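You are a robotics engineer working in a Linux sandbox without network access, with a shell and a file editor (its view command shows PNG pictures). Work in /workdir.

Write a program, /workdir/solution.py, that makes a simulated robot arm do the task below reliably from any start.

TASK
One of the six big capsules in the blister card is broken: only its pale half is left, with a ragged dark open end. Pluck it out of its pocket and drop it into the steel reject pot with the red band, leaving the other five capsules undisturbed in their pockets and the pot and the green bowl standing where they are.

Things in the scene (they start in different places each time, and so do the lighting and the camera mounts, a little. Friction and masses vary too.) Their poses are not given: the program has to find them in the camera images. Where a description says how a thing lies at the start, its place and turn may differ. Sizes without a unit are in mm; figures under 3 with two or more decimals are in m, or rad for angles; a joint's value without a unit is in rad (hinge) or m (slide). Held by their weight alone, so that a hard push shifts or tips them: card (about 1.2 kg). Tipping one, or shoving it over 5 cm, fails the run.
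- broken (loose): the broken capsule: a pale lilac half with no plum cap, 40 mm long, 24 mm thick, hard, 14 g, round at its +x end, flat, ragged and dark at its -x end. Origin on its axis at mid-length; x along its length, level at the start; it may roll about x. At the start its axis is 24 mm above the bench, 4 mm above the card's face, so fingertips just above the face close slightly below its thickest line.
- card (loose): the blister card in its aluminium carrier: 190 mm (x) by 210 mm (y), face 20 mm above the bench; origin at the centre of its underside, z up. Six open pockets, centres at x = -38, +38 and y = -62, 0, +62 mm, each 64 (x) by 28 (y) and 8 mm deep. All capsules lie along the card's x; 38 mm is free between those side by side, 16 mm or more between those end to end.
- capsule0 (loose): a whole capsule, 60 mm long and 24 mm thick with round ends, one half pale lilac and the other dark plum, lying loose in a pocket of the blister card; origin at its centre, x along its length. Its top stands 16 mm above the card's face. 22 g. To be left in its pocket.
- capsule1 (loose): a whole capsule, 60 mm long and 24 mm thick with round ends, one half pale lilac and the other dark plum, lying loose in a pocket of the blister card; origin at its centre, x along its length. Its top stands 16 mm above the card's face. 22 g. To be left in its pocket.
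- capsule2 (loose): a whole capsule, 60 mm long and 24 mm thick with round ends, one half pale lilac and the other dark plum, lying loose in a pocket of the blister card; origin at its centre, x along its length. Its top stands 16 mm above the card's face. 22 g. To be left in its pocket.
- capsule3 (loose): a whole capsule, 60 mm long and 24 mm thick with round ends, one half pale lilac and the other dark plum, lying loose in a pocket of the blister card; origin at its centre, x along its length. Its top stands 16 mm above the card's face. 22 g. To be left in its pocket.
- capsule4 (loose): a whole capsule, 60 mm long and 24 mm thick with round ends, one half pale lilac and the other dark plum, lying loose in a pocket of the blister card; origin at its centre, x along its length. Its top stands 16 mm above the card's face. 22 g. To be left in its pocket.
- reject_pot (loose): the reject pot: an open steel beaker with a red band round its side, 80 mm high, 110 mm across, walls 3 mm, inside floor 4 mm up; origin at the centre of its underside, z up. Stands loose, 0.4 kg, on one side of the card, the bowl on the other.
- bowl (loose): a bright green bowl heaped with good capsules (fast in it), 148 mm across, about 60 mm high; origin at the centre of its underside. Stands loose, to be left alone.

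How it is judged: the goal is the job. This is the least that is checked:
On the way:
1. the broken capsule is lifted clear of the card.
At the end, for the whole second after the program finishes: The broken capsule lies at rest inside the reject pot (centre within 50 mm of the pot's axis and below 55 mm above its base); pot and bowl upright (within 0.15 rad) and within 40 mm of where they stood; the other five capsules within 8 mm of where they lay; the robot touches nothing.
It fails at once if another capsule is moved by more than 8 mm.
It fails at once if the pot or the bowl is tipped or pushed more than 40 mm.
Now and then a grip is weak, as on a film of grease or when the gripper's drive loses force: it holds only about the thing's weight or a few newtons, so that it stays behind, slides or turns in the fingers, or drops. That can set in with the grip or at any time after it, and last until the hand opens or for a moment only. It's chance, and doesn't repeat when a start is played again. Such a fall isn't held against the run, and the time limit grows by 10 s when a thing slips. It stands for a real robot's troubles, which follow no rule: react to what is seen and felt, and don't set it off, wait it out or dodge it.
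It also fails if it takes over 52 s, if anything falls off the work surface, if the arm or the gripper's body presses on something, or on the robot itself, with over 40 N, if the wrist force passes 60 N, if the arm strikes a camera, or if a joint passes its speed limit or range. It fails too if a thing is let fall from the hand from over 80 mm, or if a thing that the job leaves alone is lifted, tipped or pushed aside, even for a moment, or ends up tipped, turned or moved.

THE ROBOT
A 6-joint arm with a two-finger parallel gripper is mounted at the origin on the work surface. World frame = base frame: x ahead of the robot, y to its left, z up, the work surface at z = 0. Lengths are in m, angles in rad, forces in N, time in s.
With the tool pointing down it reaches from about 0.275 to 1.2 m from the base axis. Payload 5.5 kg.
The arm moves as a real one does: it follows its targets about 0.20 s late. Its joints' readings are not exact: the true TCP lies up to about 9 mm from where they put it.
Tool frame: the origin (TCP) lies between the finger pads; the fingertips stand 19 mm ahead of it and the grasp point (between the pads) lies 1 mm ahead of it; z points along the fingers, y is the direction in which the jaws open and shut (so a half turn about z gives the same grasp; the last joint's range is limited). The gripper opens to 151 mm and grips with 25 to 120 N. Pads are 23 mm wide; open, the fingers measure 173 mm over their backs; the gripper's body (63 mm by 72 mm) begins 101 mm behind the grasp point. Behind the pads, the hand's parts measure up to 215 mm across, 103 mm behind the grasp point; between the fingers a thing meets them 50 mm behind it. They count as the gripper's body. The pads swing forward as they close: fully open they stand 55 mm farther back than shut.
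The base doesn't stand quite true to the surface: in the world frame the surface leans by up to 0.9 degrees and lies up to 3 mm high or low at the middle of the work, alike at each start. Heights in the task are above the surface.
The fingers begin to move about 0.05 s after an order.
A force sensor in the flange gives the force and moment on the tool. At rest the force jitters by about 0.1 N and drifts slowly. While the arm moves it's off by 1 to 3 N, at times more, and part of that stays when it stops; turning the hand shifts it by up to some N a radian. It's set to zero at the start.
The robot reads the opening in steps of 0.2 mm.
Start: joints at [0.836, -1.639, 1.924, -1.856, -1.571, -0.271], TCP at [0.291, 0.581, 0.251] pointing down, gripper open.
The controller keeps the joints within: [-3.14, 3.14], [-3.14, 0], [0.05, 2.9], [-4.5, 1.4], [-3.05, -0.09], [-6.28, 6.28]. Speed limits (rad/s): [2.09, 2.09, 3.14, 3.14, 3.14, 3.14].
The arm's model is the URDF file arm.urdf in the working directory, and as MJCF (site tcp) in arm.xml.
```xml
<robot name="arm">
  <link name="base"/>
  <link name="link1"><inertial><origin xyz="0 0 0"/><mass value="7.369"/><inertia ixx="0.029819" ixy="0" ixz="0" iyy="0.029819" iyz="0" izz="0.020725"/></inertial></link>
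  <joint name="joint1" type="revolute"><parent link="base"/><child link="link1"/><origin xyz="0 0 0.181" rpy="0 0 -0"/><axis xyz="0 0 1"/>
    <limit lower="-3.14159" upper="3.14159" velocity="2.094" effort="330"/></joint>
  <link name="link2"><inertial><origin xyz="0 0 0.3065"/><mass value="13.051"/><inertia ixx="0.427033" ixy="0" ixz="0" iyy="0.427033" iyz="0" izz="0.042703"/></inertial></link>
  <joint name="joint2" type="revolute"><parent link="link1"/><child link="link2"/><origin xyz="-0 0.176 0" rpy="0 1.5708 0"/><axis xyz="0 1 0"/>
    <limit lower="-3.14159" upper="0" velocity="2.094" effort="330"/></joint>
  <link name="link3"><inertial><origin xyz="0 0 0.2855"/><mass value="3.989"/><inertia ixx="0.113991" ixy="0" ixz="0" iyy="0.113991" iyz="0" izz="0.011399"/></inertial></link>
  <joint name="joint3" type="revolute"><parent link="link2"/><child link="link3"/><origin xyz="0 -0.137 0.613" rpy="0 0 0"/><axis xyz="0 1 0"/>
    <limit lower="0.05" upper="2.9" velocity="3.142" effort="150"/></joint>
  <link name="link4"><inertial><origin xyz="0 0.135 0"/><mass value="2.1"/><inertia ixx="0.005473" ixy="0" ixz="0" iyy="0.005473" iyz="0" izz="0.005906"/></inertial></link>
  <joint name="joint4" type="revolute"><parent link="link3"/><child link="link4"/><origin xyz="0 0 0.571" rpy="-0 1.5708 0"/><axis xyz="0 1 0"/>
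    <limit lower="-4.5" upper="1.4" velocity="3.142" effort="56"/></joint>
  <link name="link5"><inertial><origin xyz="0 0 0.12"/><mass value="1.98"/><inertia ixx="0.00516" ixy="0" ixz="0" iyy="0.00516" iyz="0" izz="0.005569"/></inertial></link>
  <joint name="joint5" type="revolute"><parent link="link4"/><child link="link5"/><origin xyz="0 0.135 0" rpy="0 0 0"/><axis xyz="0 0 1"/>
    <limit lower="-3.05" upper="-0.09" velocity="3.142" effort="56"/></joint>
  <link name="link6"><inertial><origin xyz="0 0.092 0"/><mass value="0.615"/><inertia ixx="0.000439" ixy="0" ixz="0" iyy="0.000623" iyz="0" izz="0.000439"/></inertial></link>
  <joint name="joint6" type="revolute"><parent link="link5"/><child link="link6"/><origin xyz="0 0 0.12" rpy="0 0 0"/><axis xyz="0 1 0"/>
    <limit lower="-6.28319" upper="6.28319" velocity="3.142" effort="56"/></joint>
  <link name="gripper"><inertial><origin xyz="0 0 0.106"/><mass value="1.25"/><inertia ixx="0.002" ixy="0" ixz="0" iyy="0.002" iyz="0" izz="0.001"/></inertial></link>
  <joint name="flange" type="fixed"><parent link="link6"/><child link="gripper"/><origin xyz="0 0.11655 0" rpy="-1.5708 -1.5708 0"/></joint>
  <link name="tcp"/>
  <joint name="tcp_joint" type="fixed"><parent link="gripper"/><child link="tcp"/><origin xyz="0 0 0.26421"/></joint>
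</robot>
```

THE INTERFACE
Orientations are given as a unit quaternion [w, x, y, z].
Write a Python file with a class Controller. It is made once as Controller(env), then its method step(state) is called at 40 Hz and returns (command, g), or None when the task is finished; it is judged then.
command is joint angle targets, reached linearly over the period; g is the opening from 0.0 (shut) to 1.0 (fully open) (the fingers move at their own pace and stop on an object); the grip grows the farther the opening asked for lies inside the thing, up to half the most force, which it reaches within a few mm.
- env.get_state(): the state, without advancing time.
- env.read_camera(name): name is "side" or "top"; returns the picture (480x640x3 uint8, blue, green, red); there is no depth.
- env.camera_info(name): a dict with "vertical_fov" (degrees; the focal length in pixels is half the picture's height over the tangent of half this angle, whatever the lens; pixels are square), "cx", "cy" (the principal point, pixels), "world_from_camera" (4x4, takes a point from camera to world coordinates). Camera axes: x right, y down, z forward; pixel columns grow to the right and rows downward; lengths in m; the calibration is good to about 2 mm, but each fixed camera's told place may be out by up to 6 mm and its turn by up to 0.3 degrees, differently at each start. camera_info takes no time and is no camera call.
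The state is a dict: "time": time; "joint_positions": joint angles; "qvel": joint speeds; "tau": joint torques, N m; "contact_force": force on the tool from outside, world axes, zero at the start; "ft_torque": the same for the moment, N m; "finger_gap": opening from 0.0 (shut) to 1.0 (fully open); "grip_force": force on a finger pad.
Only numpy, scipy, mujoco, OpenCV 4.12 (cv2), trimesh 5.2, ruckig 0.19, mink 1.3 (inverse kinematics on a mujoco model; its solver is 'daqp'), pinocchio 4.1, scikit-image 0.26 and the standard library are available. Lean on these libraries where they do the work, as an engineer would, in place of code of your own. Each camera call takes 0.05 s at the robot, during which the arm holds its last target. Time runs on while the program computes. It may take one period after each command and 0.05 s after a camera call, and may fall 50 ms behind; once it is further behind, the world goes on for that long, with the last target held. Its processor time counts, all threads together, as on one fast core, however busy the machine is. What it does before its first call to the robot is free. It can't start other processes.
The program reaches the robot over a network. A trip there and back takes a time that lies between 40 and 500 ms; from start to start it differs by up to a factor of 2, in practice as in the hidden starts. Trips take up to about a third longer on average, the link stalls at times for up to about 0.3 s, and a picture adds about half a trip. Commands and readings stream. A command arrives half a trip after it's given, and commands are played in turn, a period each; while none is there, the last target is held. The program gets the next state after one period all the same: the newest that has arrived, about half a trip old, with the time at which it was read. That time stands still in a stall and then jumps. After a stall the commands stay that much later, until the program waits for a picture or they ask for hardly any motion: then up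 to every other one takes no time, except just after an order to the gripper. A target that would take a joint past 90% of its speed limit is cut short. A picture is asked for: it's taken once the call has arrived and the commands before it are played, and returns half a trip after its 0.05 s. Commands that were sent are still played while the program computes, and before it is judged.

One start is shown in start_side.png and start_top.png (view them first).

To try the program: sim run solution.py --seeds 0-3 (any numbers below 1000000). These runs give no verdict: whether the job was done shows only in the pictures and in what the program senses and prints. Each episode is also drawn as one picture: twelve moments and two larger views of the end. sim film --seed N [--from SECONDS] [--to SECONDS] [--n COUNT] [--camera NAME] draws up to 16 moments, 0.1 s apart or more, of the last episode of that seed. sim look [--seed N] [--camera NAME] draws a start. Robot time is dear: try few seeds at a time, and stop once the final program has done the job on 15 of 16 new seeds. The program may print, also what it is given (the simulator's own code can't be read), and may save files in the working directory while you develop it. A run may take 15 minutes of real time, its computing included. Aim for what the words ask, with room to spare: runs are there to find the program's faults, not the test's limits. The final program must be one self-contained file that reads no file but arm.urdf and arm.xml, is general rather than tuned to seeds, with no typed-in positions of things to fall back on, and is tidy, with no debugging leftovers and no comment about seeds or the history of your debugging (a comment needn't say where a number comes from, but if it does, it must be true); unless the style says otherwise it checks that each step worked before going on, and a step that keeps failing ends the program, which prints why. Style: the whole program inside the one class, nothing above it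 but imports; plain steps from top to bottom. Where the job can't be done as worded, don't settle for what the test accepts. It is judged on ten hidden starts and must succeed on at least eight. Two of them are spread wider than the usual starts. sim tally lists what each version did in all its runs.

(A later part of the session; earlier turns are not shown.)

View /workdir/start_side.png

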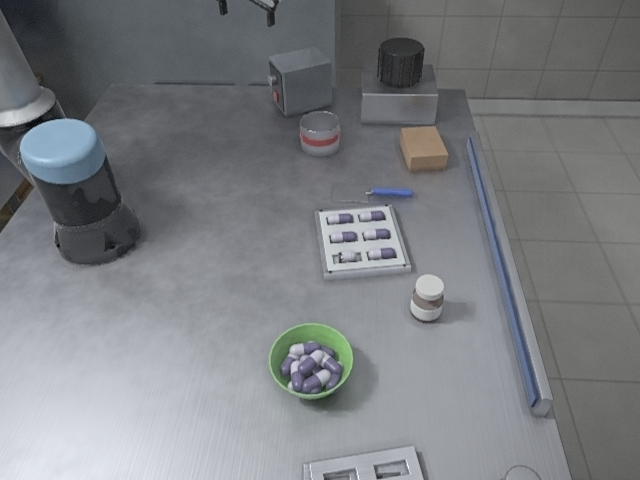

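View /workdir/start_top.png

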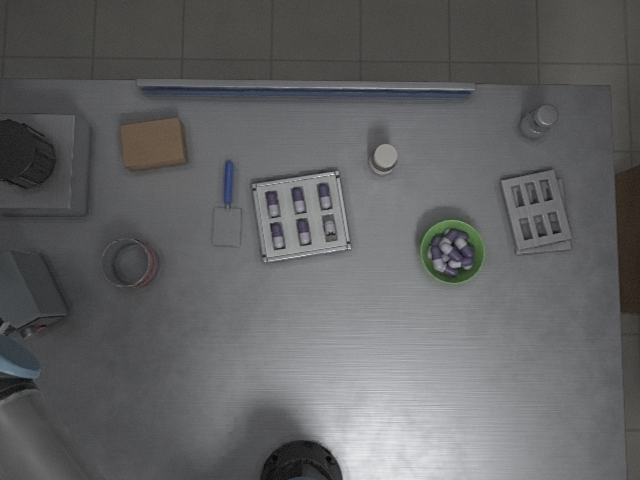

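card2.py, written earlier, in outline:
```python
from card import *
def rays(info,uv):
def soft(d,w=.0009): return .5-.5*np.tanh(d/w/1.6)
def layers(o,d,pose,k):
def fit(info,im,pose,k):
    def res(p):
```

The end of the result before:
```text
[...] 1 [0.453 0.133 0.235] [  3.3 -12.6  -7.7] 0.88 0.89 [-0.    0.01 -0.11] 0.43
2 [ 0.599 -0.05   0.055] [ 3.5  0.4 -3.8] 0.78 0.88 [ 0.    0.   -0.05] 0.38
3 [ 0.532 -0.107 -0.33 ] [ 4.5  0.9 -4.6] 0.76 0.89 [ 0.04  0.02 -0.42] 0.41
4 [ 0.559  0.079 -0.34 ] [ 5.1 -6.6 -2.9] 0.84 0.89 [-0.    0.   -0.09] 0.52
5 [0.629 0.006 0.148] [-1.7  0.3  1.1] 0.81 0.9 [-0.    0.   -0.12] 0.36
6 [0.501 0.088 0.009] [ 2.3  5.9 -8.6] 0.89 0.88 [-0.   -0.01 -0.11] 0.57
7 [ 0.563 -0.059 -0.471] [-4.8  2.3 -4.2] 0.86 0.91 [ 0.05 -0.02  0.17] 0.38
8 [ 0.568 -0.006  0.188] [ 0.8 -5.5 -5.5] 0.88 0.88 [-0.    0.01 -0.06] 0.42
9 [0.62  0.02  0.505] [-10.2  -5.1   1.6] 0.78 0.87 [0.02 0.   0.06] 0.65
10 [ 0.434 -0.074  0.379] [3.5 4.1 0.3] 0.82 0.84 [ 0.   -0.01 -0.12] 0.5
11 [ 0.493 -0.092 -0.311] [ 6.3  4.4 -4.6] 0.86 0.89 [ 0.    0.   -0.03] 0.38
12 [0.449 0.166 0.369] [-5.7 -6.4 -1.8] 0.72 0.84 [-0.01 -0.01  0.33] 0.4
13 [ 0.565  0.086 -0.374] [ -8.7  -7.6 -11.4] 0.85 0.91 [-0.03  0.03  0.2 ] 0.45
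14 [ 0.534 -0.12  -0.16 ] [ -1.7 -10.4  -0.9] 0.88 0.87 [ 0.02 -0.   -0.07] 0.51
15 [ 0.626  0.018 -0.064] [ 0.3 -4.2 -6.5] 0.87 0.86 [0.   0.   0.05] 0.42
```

```bash
cd /workdir; cat > exp1.py <<'E'
import numpy as np, pickle, sys, time, mujoco, mink
sys.path.insert(0,'/workdir')
import cv2
from scipy.optimize import least_squares
E
sed -n '/^def proj/,$p' lib.py >> exp1.py; sed -n '/^POCK/,/^if __name/p' card.py | head -n -1 >> exp1.py;  sed -n '/^def rays/,/^if __name/p' card2.py | head -n -1 >> exp1.py
cat >> exp1.py <<'E'
class Controller:
    def __init__(s, env):
        s.env=env; s.m=mujoco.MjModel.from_xml_path('arm.xml'); s.cfg=mink.Configuration(s.m); s.d=mujoco.MjData(s.m)
        s.task=mink.FrameTask('tcp','site',1.,1.); s.gen=s.run(); s.log=[]; s.pics=[]; s.tag=''
    def fk(s,q):
        s.d.qpos[:]=q; mujoco.mj_kinematics(s.m,s.d); R=s.d.site_xmat[0].reshape(3,3)
        return np.r_[s.d.site_xpos[0],np.arctan2(R[1,0],R[0,0])]
    def ik(s,p):
        R=rot(p[3])@np.diag([1.,-1,-1])
        s.task.set_target(mink.SE3.from_rotation_and_translation(mink.SO3.from_matrix(R),p[:3]))
        for _ in range(2): s.cfg.integrate_inplace(mink.solve_ik(s.cfg,[s.task],1.,'daqp',1e-9),1.)
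        return s.cfg.q
    def step(s,st):
        s.st=st
        try: next(s.gen)
        except StopIteration:
            pickle.dump((s.info,s.card,s.log,s.pics),open(f'/workdir/data/e_{time.time_ns()}.pkl','wb')); return None
        s.log.append(dict(st,cmd=s.p.copy(),g=s.g,tcp=s.fk(st['joint_positions']),tag=s.tag))
        return s.ik(s.p),s.g/.151
    def move(s,p,T):
        a=s.p.copy();n=int(T*40)
        for i in range(1,n+1):
            u=i/n; s.p=a+(np.array(p)-a)*(10*u**3-15*u**4+6*u**5); yield
    def wait(s,T):
        for _ in range(int(T*40)): yield
    def snap(s,tag):
        s.pics.append((tag,{c:s.env.read_camera(c) for c in('side','top')},s.fk(s.st['joint_positions']),s.st['finger_gap']*.151))
    def run(s):
        e=s.env; s.info={c:e.camera_info(c) for c in('top','side')}
        s.cfg.update(s.st['joint_positions']); s.p=s.fk(s.st['joint_positions']); s.g=.151; print(s.p)
        s.snap('start'); t,sd,k,*_=s.card=find(s.info,s.pics[0][1])
        c=.6*t+.4*sd; xy=c[:2]+rot(c[2])[:2,:2]@(POCK[k]+[-.002,0])
        yaw=c[2]+np.pi*np.round((s.p[3]-c[2])/np.pi); print(xy,yaw)
        s.g=.05
        yield from s.move([*xy,.2,yaw],2.5)
        yield from s.move([*xy,.075,yaw],1.2)
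        yield from s.wait(.8); s.snap('hover')
        s.tag='down'; yield from s.wait(.3); f0=s.st['contact_force'].copy()
        while s.p[2]>.02 and (s.st['contact_force']-f0)[2]<4:
            s.p[2]-=(.02 if s.p[2]>.055 else .005)/40; yield
        hit=s.fk(s.st['joint_positions']); print('touch',hit,s.p)
        s.tag='up'
        yield from s.move([*xy,hit[2]+.005,yaw],.2)
        yield from s.wait(.8); s.snap('low')
        s.tag='close'; yield from s.wait(.3);f0=s.st['contact_force'].copy()
        while s.g>.02 and np.linalg.norm(s.st['contact_force']-f0)<1.5:
            s.g-=.008/40; yield
        s.g=max(s.g,s.st['finger_gap']*.151); s.tag='closed'
        yield from s.wait(.6); s.snap('closed')
E
sim run exp1.py --seeds 0-1
```

```text
seed 0: ran (18.57 s, 0.12 s of it while the program computed)
  peaks (forces smoothed over 0.04 s; joint_speed as a share of its limit): {'wrist_N': 18.41, 'joint_speed': 0.66}
  printed:
    [0.29078838 0.5813412  0.2510074  1.10700822]
    [ 0.69237997 -0.10645542] 2.509808155292819
    touch [ 0.69239724 -0.10646764  0.03614836  2.50980697] [ 0.69237997 -0.10645542  0.034375    2.50980816]
seed 1: ran (17.71 s, 0.25 s of it while the program computed)
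  peaks (forces smoothed over 0.04 s; joint_speed as a share of its limit): {'wrist_N': 25.32, 'joint_speed': 0.37}
  printed:
    [0.29078886 0.58134548 0.25100903 1.10700261]
    [0.41526315 0.11915957] 0.23165443762379223
    touch [0.41529681 0.11914269 0.03736326 0.23164961] [0.41526315 0.11915957 0.035375   0.23165444]
seed 0 drawn, picture: /workdir/pics/film_18_0.png
seed 1 drawn, picture: /workdir/pics/film_18_1.png
2 run
```

```bash
cd /workdir; python -c "import matplotlib; print(matplotlib.__version__)"; cat > v1.py <<'E'
from card2 import *
import glob
np.set_printoptions(precision=2,suppress=True,linewidth=200)
out=[]
for f in sorted(glob.glob('data/e_*.pkl')):
    info,card,log,pics=pickle.load(open(f,'rb'))
    for tag,im,tcp,gap in pics[1:]:
        c=proj(info['side'],tcp[:3]).astype(int)
        out.append(cv2.resize(im['side'][c[1]-70:c[1]+30,c[0]-50:c[0]+50],None,fx=6,fy=6,interpolation=cv2.INTER_CUBIC))
    for i,l in enumerate(log):
        if (l['tag'] in('down','up') and l['cmd'][2]<.044 and i%2==0) or (l['tag'] in('close','closed') and i%5==0): print(l['tag'],round(l['time'],3),round(l['cmd'][2]*1e3,1),round(l['tcp'][2]*1e3,2),l['contact_force'],l['ft_torque'],round(l['g']*1e3,1),round(l['finger_gap']*151,1),round(l['grip_force'],1))
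cv2.imwrite('/tmp/z.png',tile(out,3))
E
python v1.py
```

View /tmp/z.png

View /workdir/pics/film_18_0.png

```text
down 9.258 43.9 46.04 [-4.34 -0.65  0.77] [-0.04  0.02 -0.02] 50.0 49.9 0.0
down 9.325 43.6 45.71 [-4.64 -0.63  0.64] [-0.04  0.02 -0.01] 50.0 49.9 0.0
down 9.383 43.4 45.41 [-4.92 -0.83  0.52] [-0.03  0.02 -0.01] 50.0 49.9 0.0
down 9.425 43.1 45.21 [-4.64 -0.47  0.27] [-0.04  0.02 -0.01] 50.0 49.9 0.0
down 9.483 42.9 44.91 [-4.38 -0.53  0.53] [-0.04  0.02 -0.02] 50.0 49.9 0.0
down 9.525 42.6 44.71 [-4.58 -0.92  0.36] [-0.03  0.02 -0.01] 50.0 49.9 0.0
down 9.575 42.4 44.45 [-4.32 -0.5   0.87] [-0.03  0.02 -0.01] 50.0 49.9 0.0
down 9.625 42.1 44.21 [-4.33 -0.86  0.86] [-0.03  0.01 -0.02] 50.0 49.9 0.0
down 9.683 41.9 43.92 [-4.28 -0.7   0.51] [-0.04  0.02 -0.02] 50.0 49.9 0.0
down 9.725 41.6 43.71 [-4.   -0.94  0.48] [-0.04  0.02 -0.02] 50.0 49.9 0.0
down 9.775 41.4 43.46 [-4.59 -0.58  0.95] [-0.03  0.02 -0.01] 50.0 49.9 0.0
down 9.808 41.1 43.29 [-4.37 -0.88  0.89] [-0.04  0.03 -0.  ] 50.0 49.9 0.0
down 9.842 40.9 43.12 [-4.52 -0.71  0.92] [-0.04  0.03 -0.01] 50.0 49.9 0.0
down 9.883 40.6 42.92 [-4.49 -0.78  0.64] [-0.03  0.02 -0.02] 50.0 49.9 0.0
down 9.95 40.4 42.58 [-4.8  -0.72  0.33] [-0.04  0.02 -0.03] 50.0 49.9 0.0
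down 9.983 40.1 42.41 [-4.51 -0.44  0.38] [-0.04  0.02 -0.01] 50.0 49.9 0.0
down 10.033 39.9 42.17 [-4.48 -0.8   0.4 ] [-0.03  0.02 -0.02] 50.0 49.9 0.0
down 10.125 39.6 41.7 [-4.42 -0.68  0.88] [-0.03  0.03 -0.02] 50.0 49.9 0.0
down 10.175 39.4 41.46 [-4.37 -0.68  0.74] [-0.04  0.02 -0.02] 50.0 49.9 0.0
down 10.225 39.1 41.21 [-4.22 -0.94  0.5 ] [-0.03  0.02 -0.02] 50.0 49.9 0.0
down 10.275 38.9 40.96 [-4.25 -1.13  0.14] [-0.03  0.01 -0.01] 50.0 49.9 0.0
down 10.333 38.6 40.66 [-4.16 -0.92  0.21] [-0.04  0.03 -0.01] 50.0 49.9 0.0
down 10.375 38.4 40.45 [-4.16 -0.76  0.41] [-0.04  0.01 -0.02] 50.0 49.9 0.0
down 10.433 38.1 40.16 [-4.16 -0.84  0.91] [-0.03  0.02 -0.02] 50.0 49.9 0.0
down 10.483 37.9 39.91 [-4.08 -0.83  0.76] [-0.03  0.02 -0.03] 50.0 49.9 0.0
down 10.508 37.6 39.79 [-3.79 -0.81  0.61] [-0.04  0.03 -0.02] 50.0 49.9 0.0
down 10.55 37.4 39.58 [-3.98 -0.79  0.41] [-0.04  0.02 -0.02] 50.0 49.9 0.0
down 10.6 37.1 39.33 [-3.78 -0.82  0.43] [-0.03  0.03 -0.01] 50.0 49.9 0.0
down 10.667 36.9 39.0 [-4.31 -0.6   0.55] [-0.03  0.03 -0.02] 50.0 49.9 0.0
down 10.717 36.6 38.75 [-4.42 -0.89  0.37] [-0.03  0.02 -0.03] 50.0 49.9 0.0
down 10.742 36.4 38.63 [-3.85 -0.78  0.4 ] [-0.03  0.02 -0.02] 50.0 49.9 0.0
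down 10.792 36.1 38.37 [-4.1  -0.75  0.57] [-0.04  0.02 -0.02] 50.0 49.9 0.0
down 10.867 35.9 38.0 [-4.39 -0.65  0.27] [-0.02  0.03 -0.  ] 50.0 49.9 0.0
down 10.925 35.6 37.71 [-3.89 -0.85  0.41] [-0.04  0.02 -0.01] 50.0 49.9 0.0
down 10.975 35.4 37.46 [-3.96 -0.75  1.52] [-0.05  0.05 -0.02] 50.0 49.9 0.4
up 11.008 36.1 37.34 [-7.8  -0.78  8.09] [-0.24  1.43 -0.12] 50.0 49.9 3.9
up 11.058 38.9 37.28 [-8.12 -0.48 11.76] [-0.32  1.54 -0.12] 50.0 50.1 5.7
up 11.133 41.6 37.19 [-8.81 -0.39 17.02] [-0.46  1.86 -0.14] 50.0 50.1 8.3
up 11.175 42.4 37.15 [-9.28 -0.62 19.75] [-0.51  2.04 -0.13] 50.0 50.1 9.7
up 11.208 42.4 37.11 [-9.73 -0.64 22.33] [-0.56  2.17 -0.13] 50.0 50.1 10.9
up 11.258 42.4 37.06 [-10.    -0.43  25.46] [-0.64  2.37 -0.14] 50.0 50.1 12.5
up 11.325 42.4 37.11 [-8.26 -0.5  20.99] [-0.44  1.72 -0.11] 50.0 50.1 10.6
up 11.35 42.4 37.22 [-3.13 -0.32  9.62] [-0.18 -0.24  0.02] 50.0 50.1 5.0
up 11.425 42.4 38.03 [-4.24 -0.76 -1.03] [-0.03  0.1  -0.03] 50.0 49.9 0.0
up 11.467 42.4 38.99 [-3.66 -1.08 -0.41] [-0.04  0.05 -0.01] 50.0 49.9 0.0
up 11.517 42.4 40.13 [-3.84 -1.36  0.2 ] [-0.03  0.03 -0.02] 50.0 49.9 0.0
up 11.583 42.4 41.17 [-3.93 -0.8   0.06] [-0.03  0.03 -0.01] 50.0 49.9 0.0
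up 11.617 42.4 41.5 [-4.64 -0.83 -0.36] [-0.03  0.03 -0.02] 50.0 49.9 0.0
up 11.683 42.4 41.93 [-4.25 -1.28 -0.46] [-0.03  0.04 -0.02] 50.0 49.9 0.0
up 11.733 42.4 42.11 [-4.13 -1.02 -0.57] [-0.02  0.03 -0.02] 50.0 49.9 0.0
up 11.775 42.4 42.19 [-4.05 -0.69 -0.45] [-0.03  0.05 -0.02] 50.0 49.9 0.0
up 11.783 42.4 42.21 [-4.1  -1.03 -0.7 ] [-0.04  0.04 -0.02] 50.0 49.9 0.0
up 11.833 42.4 42.27 [-4.25 -0.93 -0.39] [-0.04  0.04 -0.02] 50.0 49.9 0.0
up 11.917 42.4 42.32 [-4.56 -0.87 -0.44] [-0.04  0.03 -0.02] 50.0 49.9 0.0
up 11.967 42.4 42.34 [-4.11 -1.13 -0.37] [-0.03  0.04 -0.01] 50.0 49.9 0.0
close 12.617 42.4 42.37 [-4.02 -1.08 -0.21] [-0.04  0.03 -0.01] 50.0 49.9 0.0
close 12.742 42.4 42.36 [-4.24 -1.2  -0.28] [-0.04  0.04 -0.02] 50.0 49.9 0.0
close 12.817 42.4 42.36 [-4.01 -0.96 -0.36] [-0.03  0.04 -0.02] 50.0 49.9 0.0
close 12.983 42.4 42.36 [-4.06 -1.02 -0.6 ] [-0.04  0.04 -0.02] 49.0 49.9 0.0
close 13.108 42.4 42.37 [-4.28 -0.93 -0.31] [-0.04  0.04 -0.03] 48.0 49.9 0.0
close 13.217 42.4 42.36 [-3.93 -1.33 -0.14] [-0.04  0.04 -0.02] 47.0 49.2 0.0
close 13.367 42.4 42.36 [-3.91 -0.99 -0.17] [-0.03  0.04 -0.02] 46.0 48.1 0.0
close 13.483 42.4 42.36 [-4.16 -1.23 -0.45] [-0.04  0.04 -0.03] 45.0 47.1 0.0
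close 13.608 42.4 42.37 [-3.93 -0.99 -0.42] [-0.03  0.03 -0.02] 44.0 46.0 0.0
close 13.708 42.4 42.36 [-4.2  -1.12 -0.43] [-0.03  0.04 -0.02] 43.0 45.3 0.0
close 13.867 42.4 42.37 [-3.91 -0.72 -0.46] [-0.04  0.03 -0.02] 42.0 44.0 0.0
close 13.967 42.4 42.36 [-4.42 -1.17 -0.69] [-0.02  0.04 -0.02] 41.0 43.2 0.0
close 14.108 42.4 42.36 [-4.22 -1.11 -0.2 ] [-0.04  0.04 -0.03] 40.0 42.1 0.0
close 14.225 42.4 42.37 [-4.16 -0.93 -0.52] [-0.03  0.03 -0.02] 39.0 41.2 0.0
close 14.358 42.4 42.36 [-4.38 -0.96 -0.24] [-0.03  0.04 -0.02] 38.0 40.0 0.0
close 14.475 42.4 42.36 [-4.17 -0.89 -0.55] [-0.04  0.03 -0.02] 37.0 39.3 0.0
close 14.6 42.4 42.36 [-4.17 -1.03 -0.44] [-0.03  0.03 -0.02] 36.0 38.2 0.0
close 14.733 42.4 42.37 [-4.39 -0.72 -0.38] [-0.05  0.04 -0.03] 35.0 37.1 0.0
close 14.867 42.4 42.36 [-4.42 -0.9  -0.56] [-0.02  0.03 -0.02] 34.0 36.1 0.0
close 14.967 42.4 42.37 [-4.23 -0.88 -0.48] [-0.03  0.04 -0.01] 33.0 35.2 0.0
close 15.117 42.4 42.38 [-4.44 -1.77 -0.17] [-0.38 -0.03 -0.01] 32.0 34.1 0.4
closed 15.225 42.4 42.43 [-3.87 -2.57  0.02] [-0.69 -0.08 -0.02] 33.9 33.3 0.8
closed 15.367 42.4 42.45 [-3.85 -3.15  0.21] [-0.79 -0.12 -0.01] 33.9 32.0 1.0
closed 15.475 42.4 42.37 [-4.22 -1.14 -0.41] [-0.03  0.03 -0.02] 33.9 33.9 0.0
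closed 15.617 42.4 42.37 [-4.04 -1.06 -0.32] [-0.05  0.02 -0.02] 33.9 33.9 0.0
down 8.908 43.9 45.71 [-9.16 -5.22  0.49] [-0.21  0.33 -0.01] 50.0 49.9 0.0
down 8.958 43.6 45.46 [-8.97 -5.21  0.44] [-0.21  0.32 -0.02] 50.0 49.9 0.0
down 9.025 43.4 45.12 [-9.25 -5.19  0.62] [-0.21  0.33  0.  ] 50.0 49.9 0.0
down 9.075 43.1 44.87 [-9.29 -5.29  0.54] [-0.23  0.32 -0.02] 50.0 49.9 0.0
down 9.117 42.9 44.67 [-9.42 -5.45  0.25] [-0.22  0.33 -0.02] 50.0 49.9 0.0
down 9.175 42.6 44.37 [-9.34 -5.17  0.57] [-0.21  0.33 -0.01] 50.0 49.9 0.0
down 9.225 42.4 44.12 [-9.45 -5.41  0.15] [-0.22  0.33 -0.02] 50.0 49.9 0.0
down 9.275 42.1 43.87 [-9.27 -4.89  0.88] [-0.21  0.34 -0.01] 50.0 49.9 0.0
down 9.325 41.9 43.62 [-9.18 -4.94  0.53] [-0.21  0.33 -0.01] 50.0 49.9 0.0
down 9.375 41.6 43.38 [-8.94 -4.94  0.59] [-0.22  0.33 -0.01] 50.0 49.9 0.0
down 9.417 41.4 43.17 [-9.13 -5.09  0.35] [-0.21  0.33 -0.01] 50.0 49.9 0.0
down 9.45 41.1 42.99 [-9.18 -5.04  0.39] [-0.21  0.33 -0.01] 50.0 49.9 0.0
down 9.525 40.9 42.62 [-8.96 -5.09  0.1 ] [-0.21  0.32 -0.01] 50.0 49.9 0.0
down 9.575 40.6 42.38 [-9.03 -5.16  0.17] [-0.21  0.33 -0.01] 50.0 49.9 0.0
down 9.617 40.4 42.17 [-8.91 -5.23  0.46] [-0.21  0.33 -0.01] 50.0 49.9 0.0
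down 9.675 40.1 41.89 [-9.31 -5.64  0.55] [-0.22  0.32 -0.  ] 50.0 49.9 0.0
down 9.725 39.9 41.66 [-9.43 -5.3   0.04] [-0.22  0.32 -0.01] 50.0 49.9 0.0
down 9.775 39.6 41.43 [-9.34 -5.42  0.53] [-0.23  0.33 -0.01] 50.0 49.9 0.0
down 9.825 39.4 41.19 [-8.91 -5.47  0.23] [-0.22  0.34 -0.02] 50.0 49.9 0.0
down 9.867 39.1 40.99 [-9.28 -5.4   0.19] [-0.22  0.32 -0.01] 50.0 49.9 0.0
down 9.908 38.9 40.78 [-9.32 -5.37  0.42] [-0.23  0.33 -0.  ] 50.0 49.9 0.0
down 9.958 38.6 40.54 [-9.17 -5.56  0.52] [-0.24  0.32 -0.01] 50.0 49.9 0.0
down 10.008 38.4 40.28 [-9.39 -5.36  0.41] [-0.24  0.33 -0.02] 50.0 49.9 0.0
down 10.075 38.1 39.95 [-9.53 -5.21  0.71] [-0.22  0.32 -0.01] 50.0 49.9 0.0
down 10.117 37.9 39.74 [-8.73 -5.35  0.5 ] [-0.22  0.34 -0.02] 50.0 49.9 0.0
down 10.175 37.6 39.46 [-8.97 -5.12  0.6 ] [-0.23  0.33 -0.01] 50.0 49.9 0.0
down 10.217 37.4 39.25 [-9.39 -5.21  0.54] [-0.22  0.32 -0.02] 50.0 49.9 0.0
down 10.283 37.1 38.91 [-8.9  -5.16  0.41] [-0.22  0.32 -0.01] 50.0 49.9 0.0
down 10.325 36.9 38.71 [-9.1  -5.15  0.75] [-0.21  0.33 -0.01] 50.0 49.9 0.0
down 10.375 36.6 38.46 [-8.96 -5.34  0.65] [-0.21  0.33 -0.02] 50.0 49.9 0.0
down 10.425 36.4 38.2 [-8.76 -5.23  0.63] [-0.21  0.32 -0.01] 50.0 49.9 0.0
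down 10.475 36.1 37.95 [-8.89 -5.28  0.61] [-0.21  0.32 -0.02] 50.0 49.9 0.0
down 10.525 35.9 37.71 [-9.15 -5.11  0.47] [-0.21  0.34 -0.01] 50.0 49.9 0.0
down 10.567 35.6 37.5 [-9.28 -5.34  0.42] [-0.21  0.33 -0.01] 50.0 49.9 0.0
down 10.625 35.4 37.21 [-9.06 -5.15  0.64] [-0.21  0.32 -0.02] 50.0 49.9 0.0
down 10.675 35.1 36.96 [-9.04 -5.1   0.81] [-0.21  0.31 -0.02] 50.0 49.9 0.0
down 10.725 34.9 36.7 [-9.15 -5.4   0.49] [-0.2   0.32 -0.01] 50.0 49.9 0.0
down 10.75 34.6 36.58 [-9.44 -5.08  0.69] [-0.21  0.33 -0.02] 50.0 49.9 0.0
down 10.817 34.4 36.25 [-9.38 -5.15  1.03] [-0.23  0.37 -0.01] 50.0 49.9 0.3
up 10.875 35.1 36.09 [-12.41  -3.6    9.48] [ 0.12  1.77 -0.11] 50.0 50.1 4.5
up 10.917 37.8 36.06 [-12.27  -3.67  10.94] [ 0.08  1.85 -0.12] 50.0 50.1 5.2
up 10.975 40.4 36.01 [-12.89  -3.83  14.1 ] [ 0.08  2.1  -0.14] 50.0 50.1 6.8
up 11.017 41.1 35.97 [-13.15  -3.42  16.24] [ 0.08  2.28 -0.14] 50.0 50.1 8.0
up 11.075 41.1 35.93 [-13.88  -3.04  18.7 ] [ 0.09  2.46 -0.16] 50.0 50.1 9.4
up 11.117 41.1 35.96 [-13.36  -3.52  16.52] [ 0.06  2.17 -0.14] 50.0 50.1 8.2
up 11.167 41.1 36.21 [-8.15 -5.64  1.35] [-0.48 -0.18  0.02] 50.0 49.9 0.6
up 11.217 41.1 36.75 [-10.1   -4.44  -1.6 ] [-0.19  0.38 -0.01] 50.0 49.9 0.0
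up 11.258 41.1 37.67 [-9.78 -5.57  0.04] [-0.19  0.35 -0.01] 50.0 49.9 0.0
up 11.333 41.1 39.3 [-9.79 -5.19 -0.23] [-0.2   0.33 -0.02] 50.0 49.9 0.0
up 11.383 41.1 40.01 [-9.73 -5.21 -0.22] [-0.2   0.34 -0.02] 50.0 49.9 0.0
up 11.425 41.1 40.4 [-9.21 -5.31 -0.57] [-0.2   0.32 -0.01] 50.0 49.9 0.0
up 11.467 41.1 40.66 [-9.56 -4.99 -0.69] [-0.2   0.33 -0.01] 50.0 49.9 0.0
up 11.517 41.1 40.86 [-9.41 -4.94 -0.42] [-0.2   0.33 -0.01] 50.0 49.9 0.0
up 11.542 41.1 40.93 [-9.3  -5.04 -0.63] [-0.2   0.33 -0.02] 50.0 49.9 0.0
up 11.625 41.1 41.05 [-9.48 -4.92 -0.07] [-0.2   0.33 -0.02] 50.0 49.9 0.0
up 11.675 41.1 41.09 [-9.45 -5.34 -0.36] [-0.2   0.32 -0.01] 50.0 49.9 0.0
up 11.725 41.1 41.11 [-9.37 -4.91 -0.25] [-0.2   0.33 -0.01] 50.0 49.9 0.0
up 11.775 41.1 41.13 [-9.02 -4.83 -0.25] [-0.2   0.32 -0.01] 50.0 49.9 0.0
up 11.817 41.1 41.13 [-9.07 -5.06 -0.71] [-0.2   0.32 -0.01] 50.0 49.9 0.0
close 12.35 41.1 41.15 [-9.02 -4.99 -0.53] [-0.2   0.32 -0.02] 50.0 49.9 0.0
close 12.467 41.1 41.15 [-9.2  -4.68 -0.3 ] [-0.2   0.33 -0.02] 50.0 49.9 0.0
close 12.6 41.1 41.15 [-8.83 -5.02 -0.34] [-0.2   0.31 -0.01] 49.6 49.9 0.0
close 12.725 41.1 41.15 [-9.3  -4.63 -0.33] [-0.19  0.32 -0.01] 48.6 49.9 0.0
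close 12.858 41.1 41.14 [-9.29 -4.92 -0.6 ] [-0.2   0.32 -0.01] 47.6 49.0 0.0
close 12.983 41.1 41.15 [-9.34 -4.76 -0.27] [-0.2   0.33 -0.02] 46.6 48.1 0.0
close 13.092 41.1 41.15 [-9.31 -4.73 -0.49] [-0.21  0.32 -0.01] 45.6 47.1 0.0
close 13.225 41.1 41.15 [-9.41 -5.17 -0.34] [-0.21  0.33 -0.03] 44.6 46.2 0.0
close 13.333 41.1 41.15 [-9.32 -4.8  -0.62] [-0.2   0.33 -0.01] 43.6 45.3 0.0
close 13.475 41.1 41.15 [-9.33 -5.08 -0.51] [-0.2   0.34 -0.02] 42.6 44.3 0.0
close 13.583 41.1 41.15 [-9.2  -4.7  -0.27] [-0.21  0.33 -0.01] 41.6 43.4 0.0
close 13.725 41.1 41.15 [-9.65 -5.11 -0.35] [-0.2   0.33 -0.01] 40.6 42.3 0.0
close 13.85 41.1 41.15 [-9.16 -4.84 -0.47] [-0.2   0.32 -0.01] 39.6 41.2 0.0
close 13.942 41.1 41.15 [-9.36 -4.85 -0.36] [-0.19  0.33 -0.02] 38.6 40.4 0.0
close 14.092 41.1 41.15 [-9.21 -5.   -0.6 ] [-0.2   0.33 -0.01] 37.6 39.3 0.0
close 14.217 41.1 41.15 [-9.33 -5.   -0.27] [-0.2   0.32 -0.01] 36.6 38.4 0.0
close 14.35 41.1 41.15 [-9.23 -5.03 -0.23] [-0.19  0.32 -0.02] 35.6 37.2 0.0
close 14.483 41.1 41.15 [-9.3  -4.83 -0.44] [-0.2   0.32 -0.01] 34.6 36.3 0.0
close 14.6 41.1 41.14 [-9.13 -4.54 -0.19] [-0.21  0.33 -0.02] 33.6 35.2 0.0
close 14.717 41.1 41.15 [-9.14 -5.05 -0.2 ] [-0.2   0.32 -0.01] 32.6 34.3 0.0
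close 14.85 41.1 41.15 [-9.24 -5.16 -0.26] [-0.2   0.32 -0.02] 31.6 33.3 0.0
close 14.983 41.1 41.15 [-9.36 -4.82 -0.41] [-0.21  0.32 -0.01] 30.6 32.2 0.0
close 15.108 41.1 41.15 [-9.   -4.78 -0.77] [-0.21  0.33 -0.01] 29.6 31.3 0.0
close 15.208 41.1 41.15 [-9.33 -4.98 -0.63] [-0.2   0.33 -0.02] 28.6 30.4 0.0
close 15.333 41.1 41.15 [-9.13 -4.82 -0.38] [-0.21  0.33 -0.01] 27.6 29.4 0.0
close 15.475 41.1 41.15 [-9.18 -5.   -0.61] [-0.19  0.32 -0.02] 26.6 28.3 0.0
close 15.6 41.1 41.15 [-9.37 -5.37 -0.2 ] [-0.2   0.33 -0.02] 25.6 27.2 0.0
close 15.725 41.1 41.15 [-9.3  -4.99 -0.37] [-0.19  0.32 -0.01] 24.6 26.3 0.0
close 15.85 41.1 41.15 [-9.31 -4.76 -0.17] [-0.21  0.33 -0.02] 23.6 25.3 0.0
close 15.967 41.1 41.15 [-9.13 -4.84 -0.45] [-0.2   0.32 -0.02] 22.6 24.4 0.0
close 16.083 41.1 41.19 [-9.33 -5.12  0.48] [-0.16  0.4  -0.02] 21.6 23.7 4.6
closed 16.217 41.1 41.29 [-9.81 -4.67  2.38] [-0.1   0.5  -0.01] 23.3 22.7 14.1
closed 16.342 41.1 41.39 [-8.82 -5.19  0.02] [-0.24  0.25 -0.01] 23.3 22.7 15.4
closed 16.4 41.1 41.23 [-9.6  -5.07  0.32] [-0.22  0.28 -0.02] 23.3 23.3 7.3
closed 16.567 41.1 41.22 [-9.22 -4.6   0.62] [-0.18  0.35 -0.01] 23.3 23.3 7.2
closed 16.725 41.1 41.23 [-9.36 -4.73  0.38] [-0.18  0.35 -0.01] 23.3 23.3 7.2
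Traceback (most recent call last):
  File "<string>", line 1, in <module>
    import matplotlib; print(matplotlib.__version__)
    ^^^^^^^^^^^^^^^^^
ModuleNotFoundError: No module named 'matplotlib'
```

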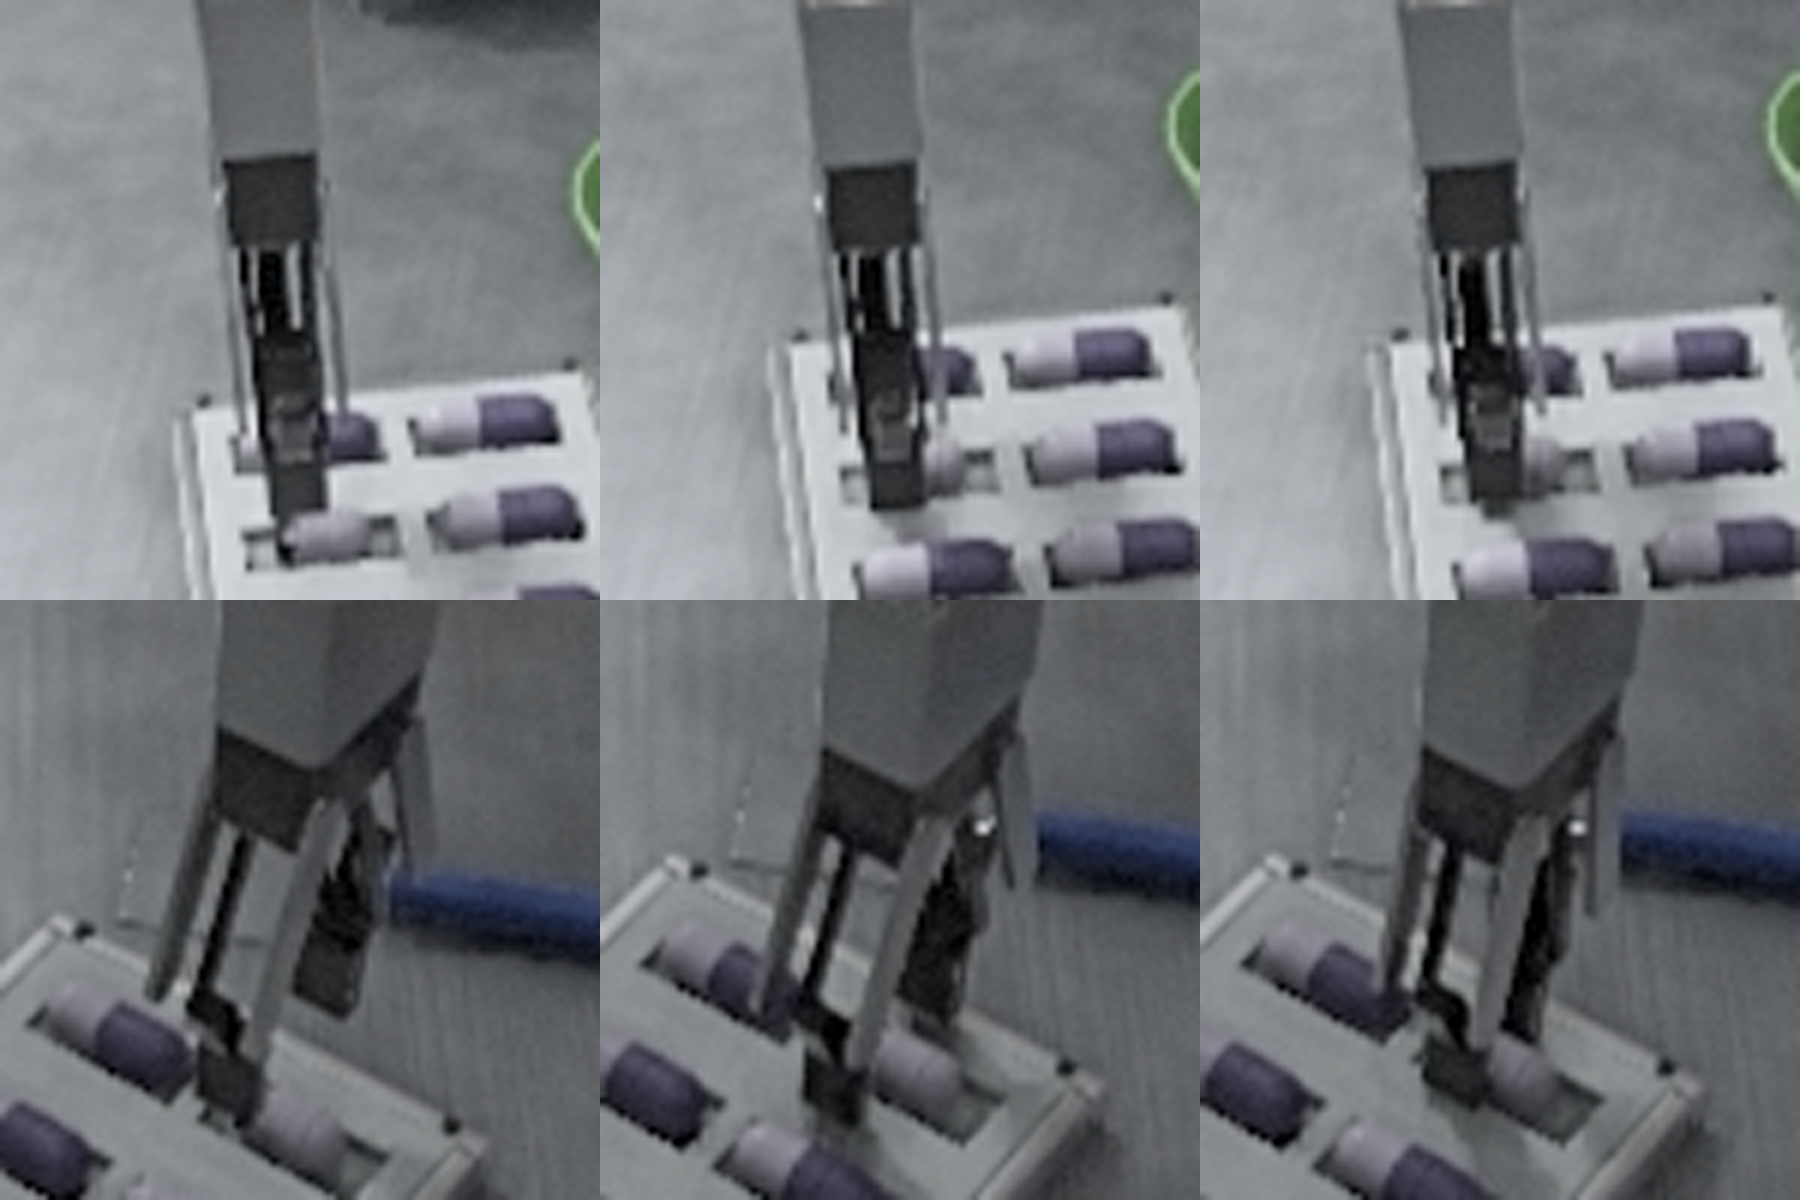

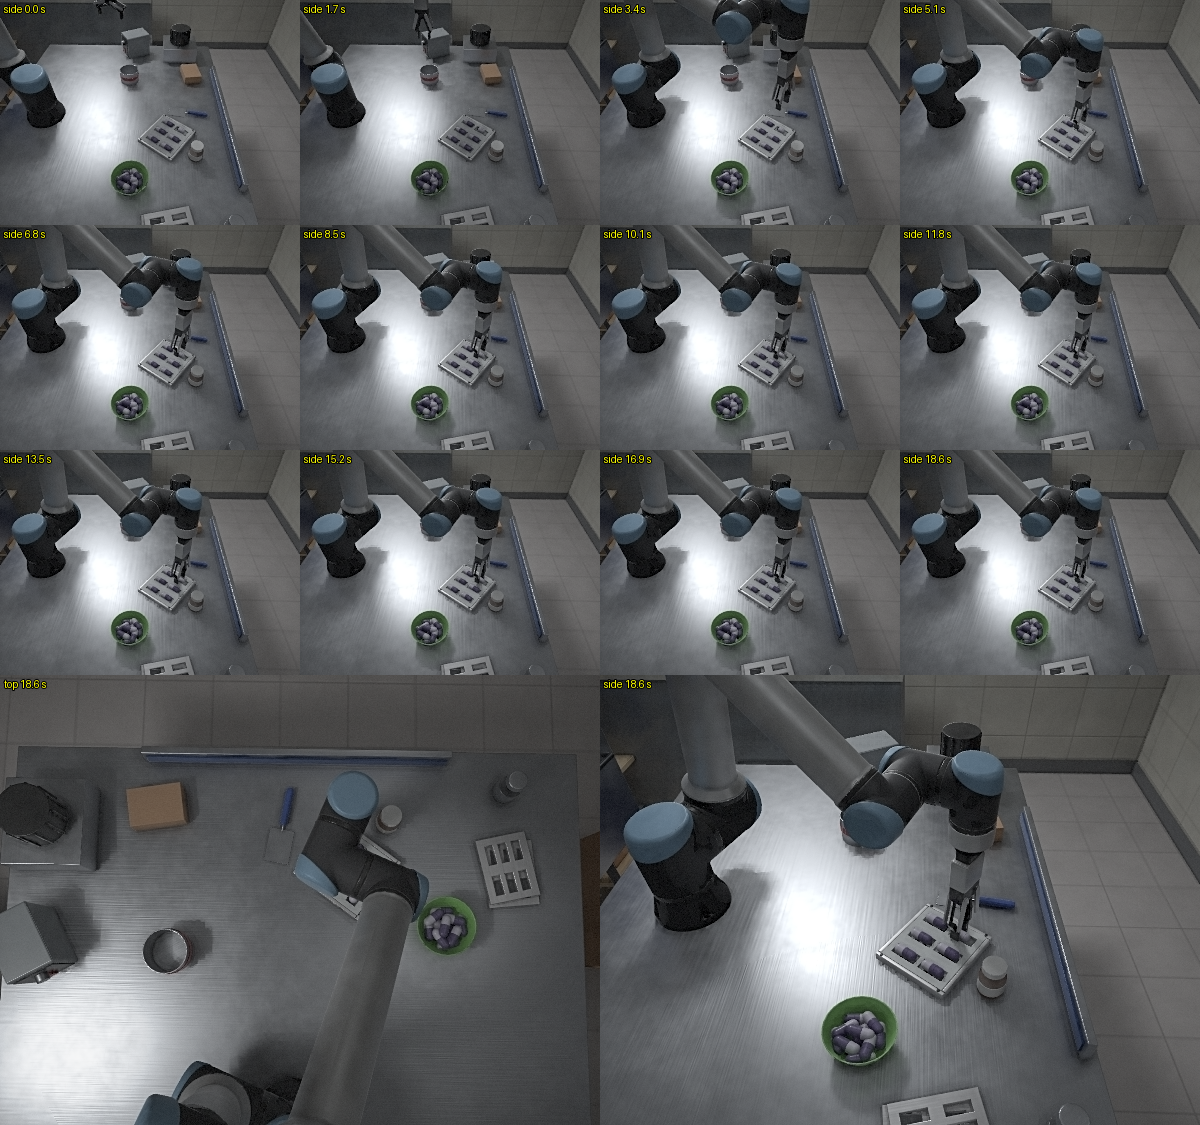

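```bash
cd /workdir; python - <<'E'
s=open('exp1.py').read()
s=s[:s.index("        c=.6*t")]
s=s.replace("R=rot(p[3])@np.diag([1.,-1,-1])","from scipy.spatial.transform import Rotation as Ro\n        R=Ro.from_euler('x',s.tilt).as_matrix()@rot(p[3])@np.diag([1.,-1,-1])").replace("s.tag=''","s.tag='';s.tilt=0").replace("data/e_","data/g_")
s+='''        s.g=.05
        yield from s.move([.6,0,.35,np.pi/2],2.)
        m=s.move([.6,-.52,.47,np.pi/2],2.)
        for i,_ in enumerate(m):
            s.tilt=-np.pi/4*(1-np.cos(np.pi*(i+1)/80))/2; yield
        for yaw,g in((np.pi/2,.05),(np.pi/2,.024),(np.pi/2,.09),(0,.05)):
            s.g=g
            yield from s.move([.6,-.52,.47,yaw],1.3 if yaw==0 else .1)
            yield from s.wait(.9); s.pics.append((yaw,s.env.read_camera('side'),s.st['joint_positions'],s.st['finger_gap']*.151))
'''
open('exp2.py','w').write(s)
E
sim run exp2.py --seeds 14; python - <<'E'
from card2 import *
import glob,mujoco
info,card,log,pics=pickle.load(open(glob.glob('data/g_*')[0],'rb'))
m=mujoco.MjModel.from_xml_path('arm.xml');d=mujoco.MjData(m);out=[]
for yaw,im,q,g in pics[1:]:
    d.qpos[:]=q;mujoco.mj_kinematics(m,d);R=d.site_xmat[0].reshape(3,3);p=d.site_xpos[0]
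    u,v=np.meshgrid(np.arange(-.07,.07,.0002),np.arange(-.17,.04,.0002))
    G=p+u[...,None]*R[:,1 if yaw else 0]+v[...,None]*R[:,2]
    a=samp(im,proj(info['side'],G),cv2.INTER_CUBIC); a=(255*(a/255.)**.7).astype('u1')
    a[::50,::10]=(0,0,255);a[::10,::50]=(0,0,255);cv2.circle(a,(350,850),4,(0,255,0));out.append(a);print(g)
cv2.imwrite('/tmp/z.png',tile(out,2))
E
```

View /tmp/z.png

```text
seed 14: ran (12.21 s, 0.23 s of it while the program computed)
  peaks (forces smoothed over 0.04 s; joint_speed as a share of its limit): {'wrist_N': 1.92, 'joint_speed': 0.67}
  printed:
    [0.2907906  0.58134934 0.25101337 1.10699968]
seed 14 drawn, picture: /workdir/pics/film_19_14.png
1 run
0.04991411140583554
0.024025822281167106
0.08995714854111407
0.04991411140583554
```

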